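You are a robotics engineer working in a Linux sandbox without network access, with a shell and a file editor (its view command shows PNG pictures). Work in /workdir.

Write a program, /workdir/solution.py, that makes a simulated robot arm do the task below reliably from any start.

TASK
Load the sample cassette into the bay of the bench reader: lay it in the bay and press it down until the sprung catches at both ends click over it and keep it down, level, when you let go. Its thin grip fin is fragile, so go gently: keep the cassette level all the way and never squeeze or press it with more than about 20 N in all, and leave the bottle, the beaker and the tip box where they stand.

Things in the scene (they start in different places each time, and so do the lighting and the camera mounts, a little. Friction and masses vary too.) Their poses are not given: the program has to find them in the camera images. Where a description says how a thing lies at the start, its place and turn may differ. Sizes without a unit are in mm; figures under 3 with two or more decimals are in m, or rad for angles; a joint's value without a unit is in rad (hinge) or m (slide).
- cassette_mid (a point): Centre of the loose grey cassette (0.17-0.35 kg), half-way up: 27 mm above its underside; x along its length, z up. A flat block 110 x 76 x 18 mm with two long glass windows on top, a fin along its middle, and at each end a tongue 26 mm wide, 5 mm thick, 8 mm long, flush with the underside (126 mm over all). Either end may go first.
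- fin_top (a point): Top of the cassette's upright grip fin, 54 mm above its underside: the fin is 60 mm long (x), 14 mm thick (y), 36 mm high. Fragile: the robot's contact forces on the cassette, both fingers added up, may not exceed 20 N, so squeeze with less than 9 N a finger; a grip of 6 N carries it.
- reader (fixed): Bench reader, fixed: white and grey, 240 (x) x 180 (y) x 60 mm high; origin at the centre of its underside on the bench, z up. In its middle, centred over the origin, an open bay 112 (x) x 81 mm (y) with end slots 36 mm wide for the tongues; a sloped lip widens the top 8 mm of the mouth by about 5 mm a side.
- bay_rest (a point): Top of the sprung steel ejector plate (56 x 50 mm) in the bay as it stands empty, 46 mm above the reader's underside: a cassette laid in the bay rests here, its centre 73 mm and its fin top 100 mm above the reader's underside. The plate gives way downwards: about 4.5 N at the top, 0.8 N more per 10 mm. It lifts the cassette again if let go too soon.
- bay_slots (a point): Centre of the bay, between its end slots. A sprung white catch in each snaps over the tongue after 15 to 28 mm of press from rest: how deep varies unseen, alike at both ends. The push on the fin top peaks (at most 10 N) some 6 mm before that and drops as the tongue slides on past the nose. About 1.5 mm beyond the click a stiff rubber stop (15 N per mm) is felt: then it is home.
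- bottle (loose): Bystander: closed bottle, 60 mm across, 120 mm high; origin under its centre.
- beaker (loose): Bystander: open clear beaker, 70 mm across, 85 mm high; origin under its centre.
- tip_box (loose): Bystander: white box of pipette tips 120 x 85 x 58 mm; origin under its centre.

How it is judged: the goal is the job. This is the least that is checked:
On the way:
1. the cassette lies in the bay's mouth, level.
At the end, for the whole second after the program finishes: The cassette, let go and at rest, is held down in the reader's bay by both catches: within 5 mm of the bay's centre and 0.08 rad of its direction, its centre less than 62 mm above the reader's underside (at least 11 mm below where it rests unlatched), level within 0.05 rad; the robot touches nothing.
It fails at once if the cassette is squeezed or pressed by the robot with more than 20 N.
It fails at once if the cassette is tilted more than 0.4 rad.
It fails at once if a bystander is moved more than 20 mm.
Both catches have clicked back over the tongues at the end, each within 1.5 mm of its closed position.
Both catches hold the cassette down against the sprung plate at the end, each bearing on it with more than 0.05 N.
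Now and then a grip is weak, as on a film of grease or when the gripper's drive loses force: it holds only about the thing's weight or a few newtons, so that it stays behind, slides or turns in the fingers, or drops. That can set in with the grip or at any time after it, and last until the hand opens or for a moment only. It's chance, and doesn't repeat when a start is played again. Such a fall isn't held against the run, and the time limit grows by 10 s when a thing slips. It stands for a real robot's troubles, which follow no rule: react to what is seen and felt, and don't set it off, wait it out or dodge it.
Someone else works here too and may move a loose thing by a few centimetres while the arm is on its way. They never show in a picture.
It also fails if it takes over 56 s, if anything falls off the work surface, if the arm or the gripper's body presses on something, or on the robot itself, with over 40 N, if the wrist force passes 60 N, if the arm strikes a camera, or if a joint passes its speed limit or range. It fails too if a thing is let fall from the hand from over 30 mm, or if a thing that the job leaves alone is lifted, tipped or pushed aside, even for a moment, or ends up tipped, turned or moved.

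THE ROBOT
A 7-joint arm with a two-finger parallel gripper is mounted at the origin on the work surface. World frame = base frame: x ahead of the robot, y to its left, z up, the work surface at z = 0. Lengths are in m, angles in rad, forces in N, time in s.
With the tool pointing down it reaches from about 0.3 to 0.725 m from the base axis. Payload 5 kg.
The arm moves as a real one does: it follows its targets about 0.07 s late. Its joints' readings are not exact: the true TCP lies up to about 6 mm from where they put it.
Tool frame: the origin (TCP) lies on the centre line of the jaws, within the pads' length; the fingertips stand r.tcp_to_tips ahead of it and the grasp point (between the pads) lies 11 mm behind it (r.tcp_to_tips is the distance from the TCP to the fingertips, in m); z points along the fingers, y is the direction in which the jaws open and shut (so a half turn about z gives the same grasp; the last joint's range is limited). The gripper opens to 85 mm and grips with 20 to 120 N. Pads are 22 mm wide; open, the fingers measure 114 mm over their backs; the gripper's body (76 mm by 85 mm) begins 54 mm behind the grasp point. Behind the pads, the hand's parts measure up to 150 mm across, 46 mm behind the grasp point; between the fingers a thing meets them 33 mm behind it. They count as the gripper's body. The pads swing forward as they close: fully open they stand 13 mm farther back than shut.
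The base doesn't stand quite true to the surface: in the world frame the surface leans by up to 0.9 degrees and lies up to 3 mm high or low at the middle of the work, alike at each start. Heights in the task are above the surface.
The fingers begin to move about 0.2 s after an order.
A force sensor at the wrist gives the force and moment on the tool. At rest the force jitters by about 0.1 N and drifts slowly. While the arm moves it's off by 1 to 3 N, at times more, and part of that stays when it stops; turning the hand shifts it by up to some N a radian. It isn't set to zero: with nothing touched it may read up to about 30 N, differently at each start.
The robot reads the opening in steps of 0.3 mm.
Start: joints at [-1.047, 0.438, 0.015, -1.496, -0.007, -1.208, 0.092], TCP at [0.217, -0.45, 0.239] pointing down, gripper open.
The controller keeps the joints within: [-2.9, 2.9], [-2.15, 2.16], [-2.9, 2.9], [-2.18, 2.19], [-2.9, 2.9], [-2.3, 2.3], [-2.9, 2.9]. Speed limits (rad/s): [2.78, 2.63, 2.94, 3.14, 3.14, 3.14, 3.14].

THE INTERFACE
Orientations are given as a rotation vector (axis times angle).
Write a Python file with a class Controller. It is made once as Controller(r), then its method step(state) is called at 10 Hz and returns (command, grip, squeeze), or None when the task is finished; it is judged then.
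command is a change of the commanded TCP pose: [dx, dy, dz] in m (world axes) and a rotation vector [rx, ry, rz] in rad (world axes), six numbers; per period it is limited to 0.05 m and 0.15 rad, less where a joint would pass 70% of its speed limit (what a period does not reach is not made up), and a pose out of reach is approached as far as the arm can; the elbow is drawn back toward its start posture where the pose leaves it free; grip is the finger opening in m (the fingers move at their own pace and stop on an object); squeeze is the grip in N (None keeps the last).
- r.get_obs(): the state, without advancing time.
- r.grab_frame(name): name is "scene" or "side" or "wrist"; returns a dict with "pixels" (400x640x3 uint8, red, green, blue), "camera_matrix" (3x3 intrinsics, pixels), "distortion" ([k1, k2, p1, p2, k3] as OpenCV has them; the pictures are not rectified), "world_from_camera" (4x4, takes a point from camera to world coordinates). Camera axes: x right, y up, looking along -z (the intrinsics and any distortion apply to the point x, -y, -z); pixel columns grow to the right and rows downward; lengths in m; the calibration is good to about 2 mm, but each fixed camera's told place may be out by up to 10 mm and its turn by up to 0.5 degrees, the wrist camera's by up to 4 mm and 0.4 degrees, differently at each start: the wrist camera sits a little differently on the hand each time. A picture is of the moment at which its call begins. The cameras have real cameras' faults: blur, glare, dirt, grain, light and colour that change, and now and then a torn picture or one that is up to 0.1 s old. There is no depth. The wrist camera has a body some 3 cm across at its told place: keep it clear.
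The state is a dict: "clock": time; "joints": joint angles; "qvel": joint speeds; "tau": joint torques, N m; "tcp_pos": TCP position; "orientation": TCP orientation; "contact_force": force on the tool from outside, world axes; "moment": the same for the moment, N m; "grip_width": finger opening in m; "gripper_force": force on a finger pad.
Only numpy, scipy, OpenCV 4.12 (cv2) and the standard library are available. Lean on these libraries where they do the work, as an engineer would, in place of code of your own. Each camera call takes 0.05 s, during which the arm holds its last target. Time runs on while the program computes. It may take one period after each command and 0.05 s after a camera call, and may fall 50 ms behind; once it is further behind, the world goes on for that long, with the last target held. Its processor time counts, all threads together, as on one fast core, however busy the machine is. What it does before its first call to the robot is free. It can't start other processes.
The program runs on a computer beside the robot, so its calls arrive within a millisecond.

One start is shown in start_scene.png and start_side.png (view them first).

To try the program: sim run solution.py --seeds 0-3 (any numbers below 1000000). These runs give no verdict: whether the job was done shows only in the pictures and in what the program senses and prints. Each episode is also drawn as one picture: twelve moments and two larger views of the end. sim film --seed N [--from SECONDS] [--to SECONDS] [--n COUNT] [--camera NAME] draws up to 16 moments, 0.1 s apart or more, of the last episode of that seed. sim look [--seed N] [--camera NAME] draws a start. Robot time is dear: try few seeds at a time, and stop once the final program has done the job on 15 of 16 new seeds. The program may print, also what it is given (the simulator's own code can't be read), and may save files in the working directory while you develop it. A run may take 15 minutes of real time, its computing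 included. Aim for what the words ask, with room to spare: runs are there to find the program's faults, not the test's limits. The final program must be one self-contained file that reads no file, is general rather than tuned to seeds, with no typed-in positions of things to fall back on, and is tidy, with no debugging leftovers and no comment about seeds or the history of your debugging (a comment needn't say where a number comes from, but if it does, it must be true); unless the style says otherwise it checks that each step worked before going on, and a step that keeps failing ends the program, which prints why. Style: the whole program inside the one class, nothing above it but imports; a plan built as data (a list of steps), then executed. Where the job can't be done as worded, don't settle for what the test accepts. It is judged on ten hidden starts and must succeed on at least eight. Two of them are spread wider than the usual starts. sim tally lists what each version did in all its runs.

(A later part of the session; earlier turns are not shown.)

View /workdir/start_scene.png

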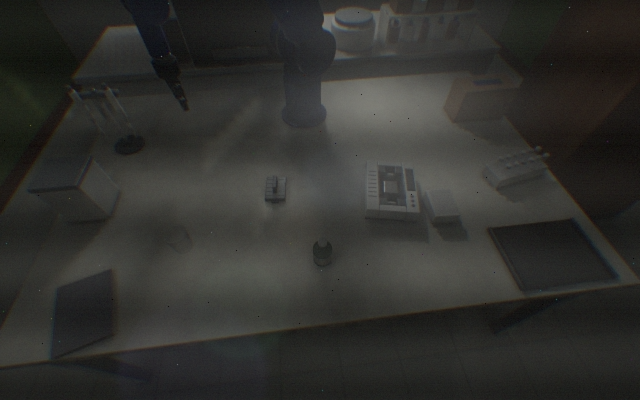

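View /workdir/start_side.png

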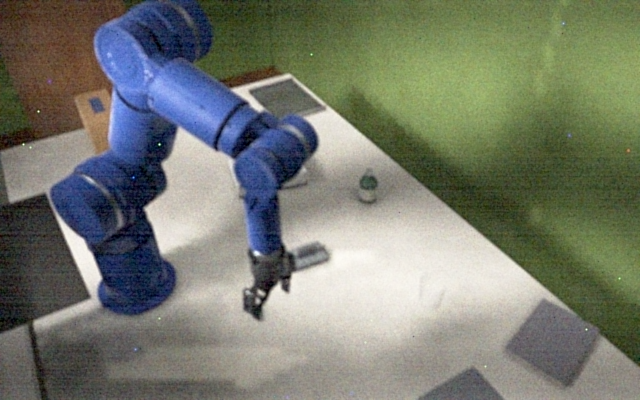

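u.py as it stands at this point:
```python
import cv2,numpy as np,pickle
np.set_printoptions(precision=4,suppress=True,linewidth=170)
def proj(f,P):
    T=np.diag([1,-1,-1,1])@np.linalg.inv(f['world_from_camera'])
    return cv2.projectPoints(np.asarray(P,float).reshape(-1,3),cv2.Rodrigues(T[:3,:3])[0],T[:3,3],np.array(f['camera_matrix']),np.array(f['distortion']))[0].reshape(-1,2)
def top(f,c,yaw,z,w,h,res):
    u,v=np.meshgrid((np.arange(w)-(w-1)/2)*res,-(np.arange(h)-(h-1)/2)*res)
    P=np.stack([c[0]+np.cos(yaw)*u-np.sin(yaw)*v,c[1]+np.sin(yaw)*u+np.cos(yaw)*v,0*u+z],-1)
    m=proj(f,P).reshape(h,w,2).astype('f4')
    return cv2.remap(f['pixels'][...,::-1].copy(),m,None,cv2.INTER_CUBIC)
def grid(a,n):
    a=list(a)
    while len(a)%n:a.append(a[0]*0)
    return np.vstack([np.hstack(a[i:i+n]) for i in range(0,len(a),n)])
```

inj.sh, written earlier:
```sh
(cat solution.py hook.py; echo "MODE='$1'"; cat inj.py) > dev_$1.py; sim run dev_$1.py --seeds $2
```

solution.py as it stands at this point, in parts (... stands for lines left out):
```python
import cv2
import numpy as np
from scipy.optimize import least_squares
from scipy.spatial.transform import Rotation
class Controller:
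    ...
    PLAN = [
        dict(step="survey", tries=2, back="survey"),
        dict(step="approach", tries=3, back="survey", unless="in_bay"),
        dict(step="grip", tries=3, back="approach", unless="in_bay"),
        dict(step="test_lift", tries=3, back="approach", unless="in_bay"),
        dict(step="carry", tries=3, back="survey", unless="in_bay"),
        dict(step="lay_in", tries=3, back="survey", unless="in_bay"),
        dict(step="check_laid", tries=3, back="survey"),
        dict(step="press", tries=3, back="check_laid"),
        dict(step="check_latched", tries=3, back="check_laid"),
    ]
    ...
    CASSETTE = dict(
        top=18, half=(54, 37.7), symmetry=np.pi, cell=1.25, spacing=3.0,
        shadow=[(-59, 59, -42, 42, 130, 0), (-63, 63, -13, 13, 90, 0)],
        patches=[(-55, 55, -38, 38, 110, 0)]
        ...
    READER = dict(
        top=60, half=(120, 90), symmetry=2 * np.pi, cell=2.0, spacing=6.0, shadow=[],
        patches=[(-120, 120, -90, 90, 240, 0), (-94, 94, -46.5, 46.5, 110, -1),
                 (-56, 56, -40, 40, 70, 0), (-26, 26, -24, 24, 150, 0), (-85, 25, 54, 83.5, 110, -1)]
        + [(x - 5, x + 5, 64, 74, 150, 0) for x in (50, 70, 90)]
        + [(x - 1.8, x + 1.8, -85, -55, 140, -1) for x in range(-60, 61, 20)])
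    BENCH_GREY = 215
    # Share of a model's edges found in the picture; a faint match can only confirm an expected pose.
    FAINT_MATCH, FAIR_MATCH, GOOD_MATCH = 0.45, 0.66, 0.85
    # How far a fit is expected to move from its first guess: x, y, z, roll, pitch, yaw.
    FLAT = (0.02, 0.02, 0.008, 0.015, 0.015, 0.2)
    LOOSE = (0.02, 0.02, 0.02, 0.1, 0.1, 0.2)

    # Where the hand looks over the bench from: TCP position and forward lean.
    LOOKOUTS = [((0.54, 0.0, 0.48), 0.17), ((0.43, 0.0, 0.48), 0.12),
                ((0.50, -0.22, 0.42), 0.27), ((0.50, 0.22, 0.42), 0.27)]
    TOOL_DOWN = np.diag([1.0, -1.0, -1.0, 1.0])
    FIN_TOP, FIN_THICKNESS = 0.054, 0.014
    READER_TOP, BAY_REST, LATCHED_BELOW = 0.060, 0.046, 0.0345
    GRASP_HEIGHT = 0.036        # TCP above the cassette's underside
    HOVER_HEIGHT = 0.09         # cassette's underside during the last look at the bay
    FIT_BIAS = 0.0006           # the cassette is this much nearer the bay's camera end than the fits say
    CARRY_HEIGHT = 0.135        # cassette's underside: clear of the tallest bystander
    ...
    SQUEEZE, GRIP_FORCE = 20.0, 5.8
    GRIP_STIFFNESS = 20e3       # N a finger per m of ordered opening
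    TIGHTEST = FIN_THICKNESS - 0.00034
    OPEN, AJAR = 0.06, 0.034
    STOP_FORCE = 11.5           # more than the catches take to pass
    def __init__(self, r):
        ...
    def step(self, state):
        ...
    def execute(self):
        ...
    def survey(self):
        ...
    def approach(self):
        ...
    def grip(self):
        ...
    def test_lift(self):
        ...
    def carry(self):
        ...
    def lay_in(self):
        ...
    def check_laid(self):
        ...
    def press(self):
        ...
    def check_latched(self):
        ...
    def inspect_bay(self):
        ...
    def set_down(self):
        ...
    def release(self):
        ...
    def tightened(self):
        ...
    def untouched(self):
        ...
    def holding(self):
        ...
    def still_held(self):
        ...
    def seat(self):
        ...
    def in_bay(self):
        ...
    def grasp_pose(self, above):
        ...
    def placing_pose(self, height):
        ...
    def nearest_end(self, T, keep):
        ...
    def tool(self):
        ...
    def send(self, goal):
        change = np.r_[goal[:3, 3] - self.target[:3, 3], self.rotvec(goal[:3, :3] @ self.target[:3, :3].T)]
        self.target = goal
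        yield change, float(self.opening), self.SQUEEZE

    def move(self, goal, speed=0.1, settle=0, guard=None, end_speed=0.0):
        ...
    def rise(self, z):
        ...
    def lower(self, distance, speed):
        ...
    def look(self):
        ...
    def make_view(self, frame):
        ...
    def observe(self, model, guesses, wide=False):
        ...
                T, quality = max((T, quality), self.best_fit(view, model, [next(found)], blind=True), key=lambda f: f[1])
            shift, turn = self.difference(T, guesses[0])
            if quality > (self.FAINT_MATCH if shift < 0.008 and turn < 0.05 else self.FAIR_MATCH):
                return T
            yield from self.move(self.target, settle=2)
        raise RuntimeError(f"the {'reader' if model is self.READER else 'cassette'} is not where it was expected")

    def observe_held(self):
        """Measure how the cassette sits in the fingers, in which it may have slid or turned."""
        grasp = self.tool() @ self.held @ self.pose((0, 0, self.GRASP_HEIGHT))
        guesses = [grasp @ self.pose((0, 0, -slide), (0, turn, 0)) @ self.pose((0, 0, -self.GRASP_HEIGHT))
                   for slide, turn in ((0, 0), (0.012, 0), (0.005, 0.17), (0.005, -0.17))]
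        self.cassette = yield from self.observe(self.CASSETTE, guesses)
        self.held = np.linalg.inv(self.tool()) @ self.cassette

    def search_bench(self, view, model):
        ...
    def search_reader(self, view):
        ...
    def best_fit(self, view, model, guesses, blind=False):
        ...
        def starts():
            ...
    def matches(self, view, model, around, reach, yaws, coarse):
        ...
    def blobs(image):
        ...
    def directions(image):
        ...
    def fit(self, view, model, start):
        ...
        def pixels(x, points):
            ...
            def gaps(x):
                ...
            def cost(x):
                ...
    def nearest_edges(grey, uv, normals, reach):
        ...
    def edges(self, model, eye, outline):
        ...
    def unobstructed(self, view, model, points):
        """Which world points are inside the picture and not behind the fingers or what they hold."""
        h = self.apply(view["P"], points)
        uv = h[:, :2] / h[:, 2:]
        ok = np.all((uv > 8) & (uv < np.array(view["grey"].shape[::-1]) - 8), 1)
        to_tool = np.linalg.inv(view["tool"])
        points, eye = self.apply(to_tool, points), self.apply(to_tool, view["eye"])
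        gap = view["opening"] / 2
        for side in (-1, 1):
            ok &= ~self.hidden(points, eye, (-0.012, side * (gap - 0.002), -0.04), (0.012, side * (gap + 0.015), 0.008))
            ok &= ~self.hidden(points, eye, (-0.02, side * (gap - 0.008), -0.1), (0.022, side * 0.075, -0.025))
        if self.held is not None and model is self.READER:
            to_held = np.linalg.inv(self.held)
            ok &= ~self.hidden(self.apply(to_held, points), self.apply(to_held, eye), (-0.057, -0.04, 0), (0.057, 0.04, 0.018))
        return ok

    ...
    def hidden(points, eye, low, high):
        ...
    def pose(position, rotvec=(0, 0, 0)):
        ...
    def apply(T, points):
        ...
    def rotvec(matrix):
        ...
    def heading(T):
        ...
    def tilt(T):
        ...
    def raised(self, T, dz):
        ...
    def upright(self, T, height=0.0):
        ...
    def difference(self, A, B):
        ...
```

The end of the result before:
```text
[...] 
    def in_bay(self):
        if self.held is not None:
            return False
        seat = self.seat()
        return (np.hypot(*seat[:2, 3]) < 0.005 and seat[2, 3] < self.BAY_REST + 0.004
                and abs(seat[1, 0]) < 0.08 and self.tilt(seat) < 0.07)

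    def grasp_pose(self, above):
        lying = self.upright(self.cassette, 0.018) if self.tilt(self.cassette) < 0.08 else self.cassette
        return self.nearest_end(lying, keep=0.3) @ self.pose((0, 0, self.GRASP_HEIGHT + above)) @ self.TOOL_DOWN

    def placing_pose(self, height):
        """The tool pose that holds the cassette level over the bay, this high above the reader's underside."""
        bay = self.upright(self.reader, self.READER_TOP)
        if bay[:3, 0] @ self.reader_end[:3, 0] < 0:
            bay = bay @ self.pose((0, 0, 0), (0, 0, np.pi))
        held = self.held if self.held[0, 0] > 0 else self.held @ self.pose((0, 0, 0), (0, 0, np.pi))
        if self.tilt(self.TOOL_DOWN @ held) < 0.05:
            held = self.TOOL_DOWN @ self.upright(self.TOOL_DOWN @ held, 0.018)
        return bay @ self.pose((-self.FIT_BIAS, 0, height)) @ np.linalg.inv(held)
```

```bash
cd /workdir; python3 - <<'E'
s=open('solution.py').read()
def rep(a,b):
    global s
    assert s.count(a)==1,a
    s=s.replace(a,b)
rep("    # Share of a model's edges found in the picture; a faint match can only confirm an expected pose.\n","    # Share of a model's edges found in the picture. A faint match only confirms an expected\n    # pose, or says where to take a closer look.\n")
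rep('''        change = np.r_[goal''','''        """One period: order the hand to this pose."""
        change = np.r_[goal''')
rep('''            ok &= ~self.hidden(self.apply(to_held, points), self.apply(to_held, eye), (-0.057, -0.04, 0), (0.057, 0.04, 0.018))''','''            points, eye = self.apply(to_held, points), self.apply(to_held, eye)
            ok &= ~self.hidden(points, eye, (-0.057, -0.04, 0), (0.057, 0.04, 0.018))''')
rep('''    def observe_held(self):''','''    def observe_held(self):''')
open('solution.py','w').write(s)
s=open('inj.py').read()
s=s.replace("'rise':","'lift':s.name=='test_lift' and st['tcp_pos'][2]>s.support+.047,'rise':")
open('inj.py','w').write(s)
E
sed -n 335,450p solution.py; sh inj.sh lift 2
```

```text
        outward = np.arctan2(T[1, 3], T[0, 3])
        wanted = outward + keep * np.angle(np.exp(1j * (self.heading(self.target) - outward)))
        return T if np.cos(self.heading(T) - wanted) > 0 else T @ self.pose((0, 0, 0), (0, 0, np.pi))

    # ---- Motion ----

    def tool(self):
        return self.pose(self.state["tcp_pos"], self.state["orientation"])

    def send(self, goal):
        """One period: order the hand to this pose."""
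        change = np.r_[goal[:3, 3] - self.target[:3, 3], self.rotvec(goal[:3, :3] @ self.target[:3, :3].T)]
        self.target = goal
        yield change, float(self.opening), self.SQUEEZE

    def move(self, goal, speed=0.1, settle=0, guard=None, end_speed=0.0):
        """A straight, eased move at the given mean speed."""
        start = self.target
        shift, turn = goal[:3, 3] - start[:3, 3], self.rotvec(goal[:3, :3] @ start[:3, :3].T)
        length = np.linalg.norm(shift)
        ticks = int(np.ceil(10 * max(length / speed, np.linalg.norm(turn) / 0.8, np.sqrt(length / 0.15)) - 1e-6))
        slope = end_speed * 0.1 * ticks / max(length, 1e-6)
        for t in np.r_[np.arange(1, ticks + 1) / max(ticks, 1), np.ones(settle)]:
            s = t * t * (3 - 2 * t + slope * (t - 1))
            T = self.pose(start[:3, 3] + s * shift, s * turn)
            T[:3, :3] = T[:3, :3] @ start[:3, :3]
            yield from self.send(T)
            if guard:
                guard()
        if settle and self.difference(self.tool(), goal)[0] > 0.012:
            self.target = self.tool()

    def rise(self, z):
        if z > self.target[2, 3]:
            yield from self.move(self.raised(self.target, z - self.target[2, 3]), speed=0.1)

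    def lower(self, distance, speed):
        """Straight down with the cassette until it meets something or the distance is covered; True if the latter."""
        force, grip = np.array(self.state["contact_force"]), self.state["gripper_force"]
        for _ in range(round(10 * distance / speed)):
            yield from self.send(self.raised(self.target, -0.1 * speed))
            if (np.linalg.norm(self.state["contact_force"] - force) > 3.5 or not self.holding()
                    or self.state["gripper_force"] > grip + 1.0):
                return False
        return True

    # ---- Finding things ----

    def look(self):
        self.state = self.r.get_obs()
        return self.make_view(self.r.grab_frame("wrist"))

    def make_view(self, frame):
        K = np.array(frame["camera_matrix"], float)
        grey = cv2.cvtColor(np.asarray(frame["pixels"]), cv2.COLOR_RGB2GRAY)
        grey = cv2.undistort(grey, K, np.array(frame["distortion"], float)).astype(np.float32)
        grey *= self.BENCH_GREY / max(np.percentile(grey[::8, ::8], 80), 20)
        camera = np.array(frame["world_from_camera"]) @ self.TOOL_DOWN
        return dict(grey=cv2.GaussianBlur(grey, (0, 0), 0.7), eye=camera[:3, 3], P=K @ np.linalg.inv(camera)[:3],
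                    tool=self.tool(), opening=self.state["grip_width"])

    def observe(self, model, guesses, wide=False):
        """The pose of a thing near one of the guesses (wide: within 7 cm), from up to three pictures."""
        for _ in range(3):
            view = self.look()
            T, quality = self.best_fit(view, model, guesses)
            if quality < self.GOOD_MATCH and wide:
                found = self.matches(view, model, guesses[0], (0.07, 0.07), np.arange(-0.75, 0.8, 0.15), coarse=True)
                T, quality = max((T, quality), self.best_fit(view, model, [next(found)], blind=True), key=lambda f: f[1])
            shift, turn = self.difference(T, guesses[0])
            if quality > (self.FAINT_MATCH if shift < 0.008 and turn < 0.05 else self.FAIR_MATCH):
                return T
            yield from self.move(self.target, settle=2)
        raise RuntimeError(f"the {'reader' if model is self.READER else 'cassette'} is not where it was expected")

    def observe_held(self):
        """Measure how the cassette sits in the fingers, in which it may have slid or turned."""
        grasp = self.tool() @ self.held @ self.pose((0, 0, self.GRASP_HEIGHT))
        guesses = [grasp @ self.pose((0, 0, -slide), (0, turn, 0)) @ self.pose((0, 0, -self.GRASP_HEIGHT))
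                   for slide, turn in ((0, 0), (0.012, 0), (0.005, 0.17), (0.005, -0.17))]
        self.cassette = yield from self.observe(self.CASSETTE, guesses)
        self.held = np.linalg.inv(self.tool()) @ self.cassette

    def search_bench(self, view, model):
        middle = self.pose((view["eye"][0] - 0.1, view["eye"][1], 0))
        found = self.matches(view, model, middle, (0.3, 0.48), np.arange(0, model["symmetry"], 0.15), coarse=True)
        T, quality = self.best_fit(view, model, [next(found) for _ in range(4)], blind=True)
        return T if quality > (self.FAIR_MATCH if model is self.READER else self.FAINT_MATCH) else None

    def search_reader(self, view):
        """Look for a cassette that has come to lie on the reader or in its bay."""
        deck = self.upright(self.reader) @ self.pose((0, 0, 0.054))
        found = self.matches(view, self.CASSETTE, deck, (0.13, 0.1), np.arange(0, np.pi, 0.07), coarse=False)
        guesses = [self.raised(self.reader, self.BAY_REST)] + [next(found) for _ in range(3)]
        T, quality = self.best_fit(view, self.CASSETTE, guesses)
        return T if quality > self.FAIR_MATCH else None

    def best_fit(self, view, model, guesses, blind=False):
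        """Best pose, and its quality, within about 25 mm and 0.2 rad of one of the guesses.

        Blind guesses are too rough to be fitted as they stand.
        """
        best, quality = None, -1.0
        face = self.pose((0, 0, model["top"] / 1000))

        def starts():
            for guess in guesses:
                if not blind:
                    yield guess
                yield next(self.matches(view, model, guess, (0.026, 0.026), np.linspace(-0.18, 0.18, 7), coarse=False))
            if model is self.CASSETTE:
                for pitch in (0.17, -0.17, 0.3, -0.3):
                    yield best @ face @ self.pose((0, 0, 0), (0, pitch, 0)) @ np.linalg.inv(face)

        for start in starts():
            best, quality = max((best, quality), self.fit(view, model, start), key=lambda f: f[1])
seed 2: ran (39.47 s, 0.37 s of it while the program computed)
  peaks (forces smoothed over 0.04 s; joint_speed as a share of its limit): {'wrist_N': 13.55, 'joint_speed': 0.26}; upsets: ['cassette was moved 19 mm at 3.9 s']
  printed:
    survey        0.0-2.3 peak 0.0 q R0.97 C0.88 C [436.8 122.    1.2] [-0.002  0.004  2.656] R [ 550.1 -123.     0.7] [-0.007 -0.003 -0.292]
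    approach      2.3-6.7 peak 0.0 q C0.97 C0.96 C0.91 
    grip          6.7-8.4 peak 12.7 q  
    INJECT lift 8.95
    test_lift     8.4-9.2 peak 12.7 q C0.95 open 13.76 gf 6.3 jaw -0.5
    carry         9.2-9.5 peak 0.6 q  open 13.76 gf 0.0 jaw -0.5
    9.5 s: carry failed: the cassette slipped out of the fingers
    survey        9.5-11.5 peak 0.0 q C0.98 C [452.3 115.4  -0.5] [-0.001 -0.003  2.659] R [ 550.1 -123.     0.7] [-0.007 -0.003 -0.292]
    approach      11.5-15.0 peak 0.0 q C0.97 C0.96 C0.93 
    grip          15.0-16.8 peak 12.7 q  
    test_lift     16.8-17.5 peak 12.7 q C0.96 open 13.76 gf 6.3 jaw -0.5
    carry         17.5-20.4 peak 12.8 q  open 13.76 gf 6.3 jaw -0.5
       lower: F tool [-1.1 -0.2 -4.9] err [ 0.3 -0.  -1.2] rel [-0.3 -0.1 45.2] [ 0.01  -0.001 -3.141]
    lay_in        20.4-24.3 peak 14.0 q R0.99 C0.93 
    check_laid    24.3-25.3 peak 0.0 q R0.95 C0.95 seat [-0.3 -0.2 45.2] [-0.007  0.    -0.004]
    press         25.3-37.2 peak 13.2 q  
    check_latched 37.2-38.1 peak 2.5 q R0.94 C0.96 seat [-1.6  0.2 19.5] [-0.007  0.004  0.001]
    38.1 s: latched 26 mm below rest, tilt 0.008 rad; greatest finger load 14.0 N.
    d/r_3930_24120.pk
seed 2 drawn, picture: /workdir/pics/film_21_2.png
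1 run
```

```bash
cd /workdir; python3 - <<'E'
s=open('solution.py').read()
s=s.replace('''                T, quality = max((T, quality), self.best_fit(view, model, [next(found)], blind=True), key=lambda f: f[1])''','''                further = self.best_fit(view, model, [next(found)], blind=True)
                T, quality = max((T, quality), further, key=lambda f: f[1])''')
open('solution.py','w').write(s)
E
sim run solution.py --seeds 100-107
```

```text
seed 100: ran (31.07 s, 0.33 s of it while the program computed)
  peaks (forces smoothed over 0.04 s; joint_speed as a share of its limit): {'wrist_N': 12.23, 'joint_speed': 0.21}
  printed:
    29.7 s: latched 25 mm below rest, tilt 0.015 rad; greatest finger load 13.9 N.
seed 101: ran (29.69 s, 0.64 s of it while the program computed)
  peaks (forces smoothed over 0.04 s; joint_speed as a share of its limit): {'wrist_N': 13.48, 'joint_speed': 0.24}
  printed:
    28.3 s: latched 19 mm below rest, tilt 0.016 rad; greatest finger load 14.0 N.
seed 102: ran (30.89 s, 0.34 s of it while the program computed)
  peaks (forces smoothed over 0.04 s; joint_speed as a share of its limit): {'wrist_N': 13.36, 'joint_speed': 0.21}; upsets: ['cassette was moved 26 mm at 3.7 s']
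  printed:
    29.5 s: latched 24 mm below rest, tilt 0.007 rad; greatest finger load 14.1 N.
seed 103: ran (28.12 s, 0.27 s of it while the program computed)
  peaks (forces smoothed over 0.04 s; joint_speed as a share of its limit): {'wrist_N': 12.98, 'joint_speed': 0.23}; upsets: ['cassette was moved 18 mm at 3.9 s']
  printed:
    26.8 s: latched 19 mm below rest, tilt 0.007 rad; greatest finger load 14.1 N.
seed 104: ran (30.13 s, 0.28 s of it while the program computed)
  peaks (forces smoothed over 0.04 s; joint_speed as a share of its limit): {'wrist_N': 12.44, 'joint_speed': 0.21}
  printed:
    28.8 s: latched 22 mm below rest, tilt 0.010 rad; greatest finger load 13.4 N.
seed 105: ran (27.96 s, 0.61 s of it while the program computed)
  peaks (forces smoothed over 0.04 s; joint_speed as a share of its limit): {'wrist_N': 13.84, 'joint_speed': 0.21}; upsets: ['cassette was moved 29 mm at 3.9 s']
  printed:
    26.6 s: latched 19 mm below rest, tilt 0.012 rad; greatest finger load 13.7 N.
seed 106: ran (32.2 s, 0.35 s of it while the program computed)
  peaks (forces smoothed over 0.04 s; joint_speed as a share of its limit): {'wrist_N': 12.95, 'joint_speed': 0.22}
  printed:
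    30.9 s: latched 28 mm below rest, tilt 0.007 rad; greatest finger load 13.8 N.
seed 107: ran (32.08 s, 0.58 s of it while the program computed)
  peaks (forces smoothed over 0.04 s; joint_speed as a share of its limit): {'wrist_N': 12.13, 'joint_speed': 0.21}
  printed:
    30.7 s: latched 26 mm below rest, tilt 0.017 rad; greatest finger load 14.0 N.
seed 100 drawn, picture: /workdir/pics/film_29_100.png
seed 101 drawn, picture: /workdir/pics/film_29_101.png
seed 102 drawn, picture: /workdir/pics/film_29_102.png
seed 103 drawn, picture: /workdir/pics/film_29_103.png
seed 104 drawn, picture: /workdir/pics/film_29_104.png
seed 105 drawn, picture: /workdir/pics/film_29_105.png
seed 106 drawn, picture: /workdir/pics/film_29_106.png
seed 107 drawn, picture: /workdir/pics/film_29_107.png
8 run
```

```bash
cd /workdir; sim run solution.py --seeds 108-115
```

```text
seed 108: ran (28.69 s, 0.34 s of it while the program computed)
  peaks (forces smoothed over 0.04 s; joint_speed as a share of its limit): {'wrist_N': 13.22, 'joint_speed': 0.21}; upsets: ['cassette was moved 27 mm at 3.7 s']
  printed:
    27.3 s: latched 22 mm below rest, tilt 0.013 rad; greatest finger load 14.0 N.
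seed 109: ran (29.51 s, 0.46 s of it while the program computed)
  peaks (forces smoothed over 0.04 s; joint_speed as a share of its limit): {'wrist_N': 13.11, 'joint_speed': 0.26}
  printed:
    28.2 s: latched 22 mm below rest, tilt 0.010 rad; greatest finger load 13.9 N.
seed 110: ran (31.89 s, 0.34 s of it while the program computed)
  peaks (forces smoothed over 0.04 s; joint_speed as a share of its limit): {'wrist_N': 13.49, 'joint_speed': 0.3}
  printed:
    30.5 s: latched 25 mm below rest, tilt 0.017 rad; greatest finger load 13.8 N.
seed 111: ran (28.57 s, 0.23 s of it while the program computed)
  peaks (forces smoothed over 0.04 s; joint_speed as a share of its limit): {'wrist_N': 12.0, 'joint_speed': 0.21}
  printed:
    27.2 s: latched 19 mm below rest, tilt 0.013 rad; greatest finger load 13.9 N.
seed 112: ran (27.54 s, 0.19 s of it while the program computed)
  peaks (forces smoothed over 0.04 s; joint_speed as a share of its limit): {'wrist_N': 12.61, 'joint_speed': 0.23}
  printed:
    26.2 s: latched 17 mm below rest, tilt 0.019 rad; greatest finger load 13.7 N.
seed 113: ran (28.92 s, 0.27 s of it while the program computed)
  peaks (forces smoothed over 0.04 s; joint_speed as a share of its limit): {'wrist_N': 12.4, 'joint_speed': 0.36}
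  printed:
    27.6 s: latched 21 mm below rest, tilt 0.011 rad; greatest finger load 13.9 N.
seed 114: ran (31.66 s, 0.21 s of it while the program computed)
  peaks (forces smoothed over 0.04 s; joint_speed as a share of its limit): {'wrist_N': 13.15, 'joint_speed': 0.21}
  printed:
    30.3 s: latched 28 mm below rest, tilt 0.009 rad; greatest finger load 14.1 N.
seed 115: ran (33.71 s, 0.81 s of it while the program computed)
  peaks (forces smoothed over 0.04 s; joint_speed as a share of its limit): {'wrist_N': 13.95, 'joint_speed': 0.27}
  printed:
    32.4 s: latched 26 mm below rest, tilt 0.015 rad; greatest finger load 14.3 N.
seed 108 drawn, picture: /workdir/pics/film_37_108.png
seed 109 drawn, picture: /workdir/pics/film_37_109.png
seed 110 drawn, picture: /workdir/pics/film_37_110.png
seed 111 drawn, picture: /workdir/pics/film_37_111.png
seed 112 drawn, picture: /workdir/pics/film_37_112.png
seed 113 drawn, picture: /workdir/pics/film_37_113.png
seed 114 drawn, picture: /workdir/pics/film_37_114.png
seed 115 drawn, picture: /workdir/pics/film_37_115.png
8 run
```

```bash
cd /workdir; python3 -c "
from u import *
import glob
fs=sorted(glob.glob('pics/film_29_1*.png')+glob.glob('pics/film_37_1*.png'))
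a=[cv2.imread(f) for f in fs]
cv2.imwrite('m.png',grid([x[675:1125,130:530] for x in a],4))
cv2.imwrite('m2.png',grid([np.hstack([x[40:190,20:280],x[490:640,920:1180]]) for x in a],3))"; sim tally | tail -15; head -8 solution.py; grep -n -i "seed\|debug\|open(" solution.py
```

View /workdir/m.png

View /workdir/m2.png

```text
versions 1-2: 2 runs
version 3, probe3.py: 1 runs, on seeds 0; peak wrist force 24 N, highest fall 0 mm, largest shift of a thing to be left alone 0 mm
version 4, dev.py: 2 runs, on seeds 0-1; peak wrist force 5 N, highest fall 20 mm, largest shift of a thing to be left alone 0 mm
version 5, dev.py: 3 runs, on seeds 0-2; peak wrist force 12 N, highest fall 0 mm, largest shift of a thing to be left alone 0 mm
version 6, dev.py: 6 runs, on seeds 3-8; peak wrist force 12 N, highest fall 0 mm, largest shift of a thing to be left alone 0 mm
version 7, dev_weakstart.py: 1 runs, on seeds 6; peak wrist force 13 N, highest fall 0 mm, largest shift of a thing to be left alone 0 mm
version 8, dev_edge.py: 1 runs, on seeds 7; peak wrist force 13 N, highest fall 48 mm, largest shift of a thing to be left alone 0 mm
version 9, dev_deck.py: 1 runs, on seeds 3; peak wrist force 13 N, highest fall 59 mm, largest shift of a thing to be left alone 0 mm
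version 10, dev_mid.py: 1 runs, on seeds 5; peak wrist force 4 N, highest fall 61 mm, largest shift of a thing to be left alone 0 mm
version 11, dev_edge.py: 1 runs, on seeds 1; peak wrist force 13 N, highest fall 48 mm, largest shift of a thing to be left alone 0 mm
version 12, dev_hover.py: 1 runs, on seeds 4; peak wrist force 13 N, highest fall 23 mm, largest shift of a thing to be left alone 0 mm
version 13, dev_lift.py: 1 runs, on seeds 2; peak wrist force 14 N, highest fall 0 mm, largest shift of a thing to be left alone 0 mm
version 14, solution.py as it stands: 16 runs, on seeds 100-115; peak wrist force 14 N, highest fall 0 mm, largest shift of a thing to be left alone 0 mm
import cv2
import numpy as np
from scipy.optimize import least_squares
from scipy.spatial.transform import Rotation


class Controller:
    """Loads the cassette into the reader's bay and presses it home.
```

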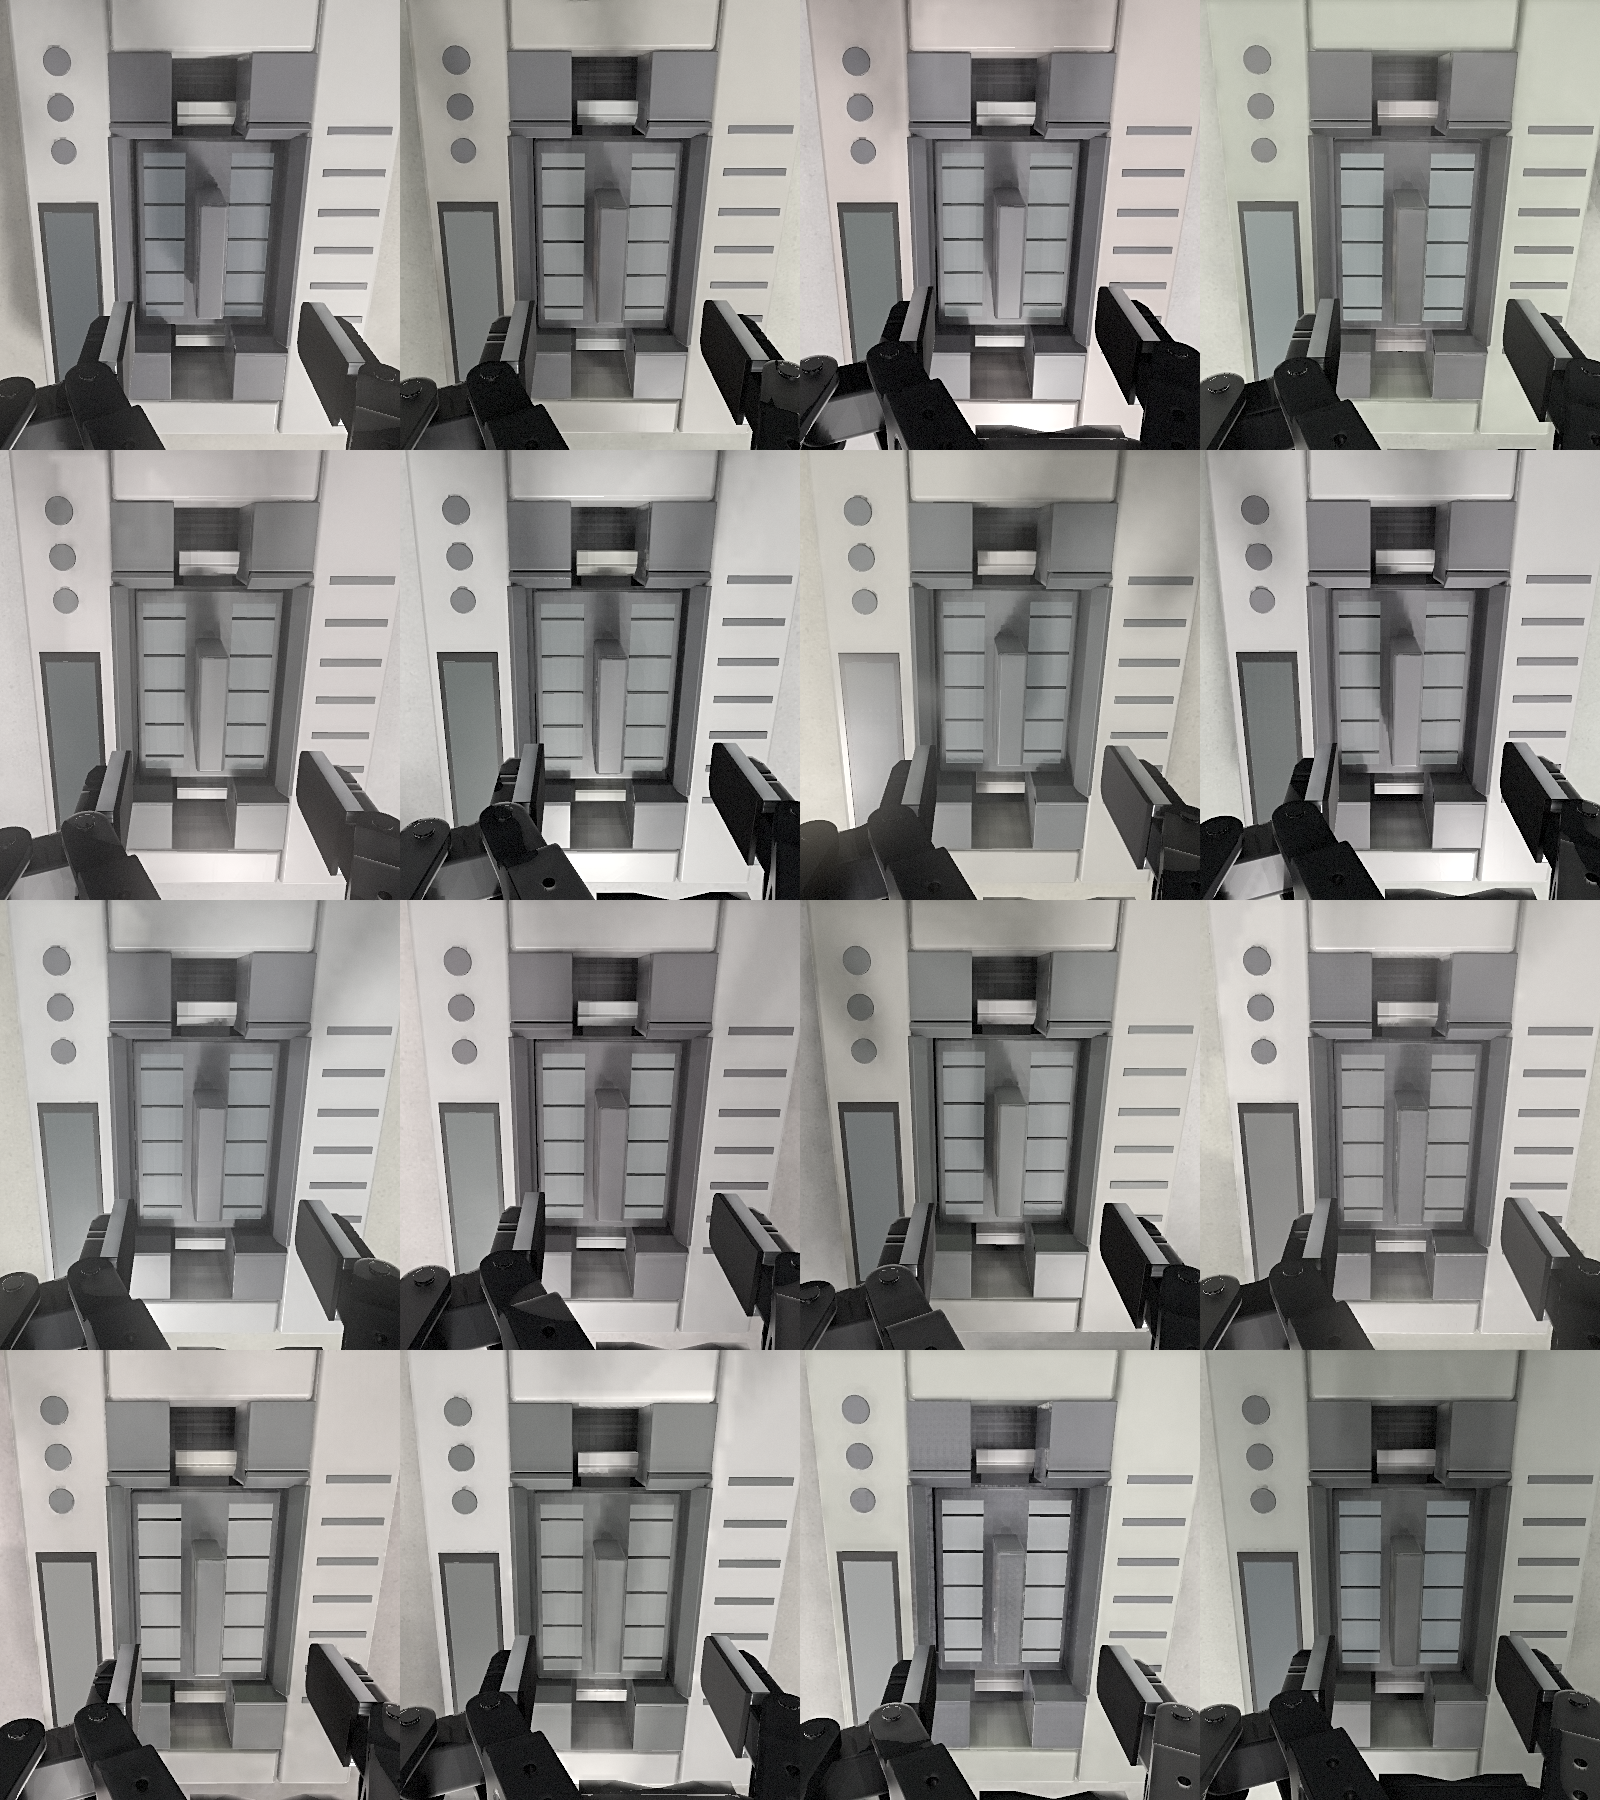

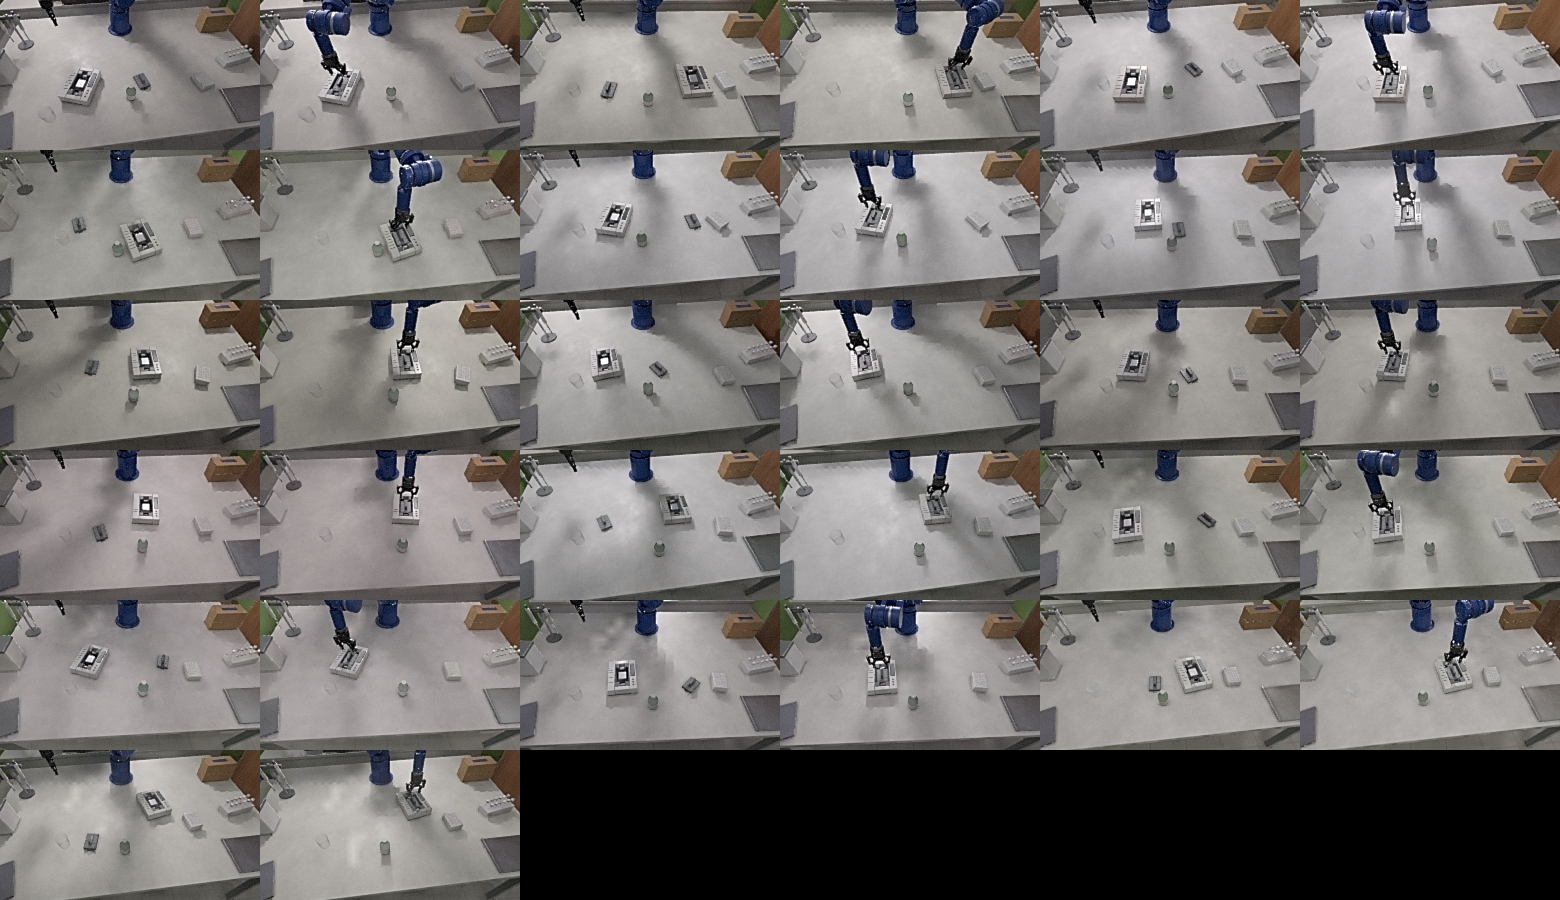

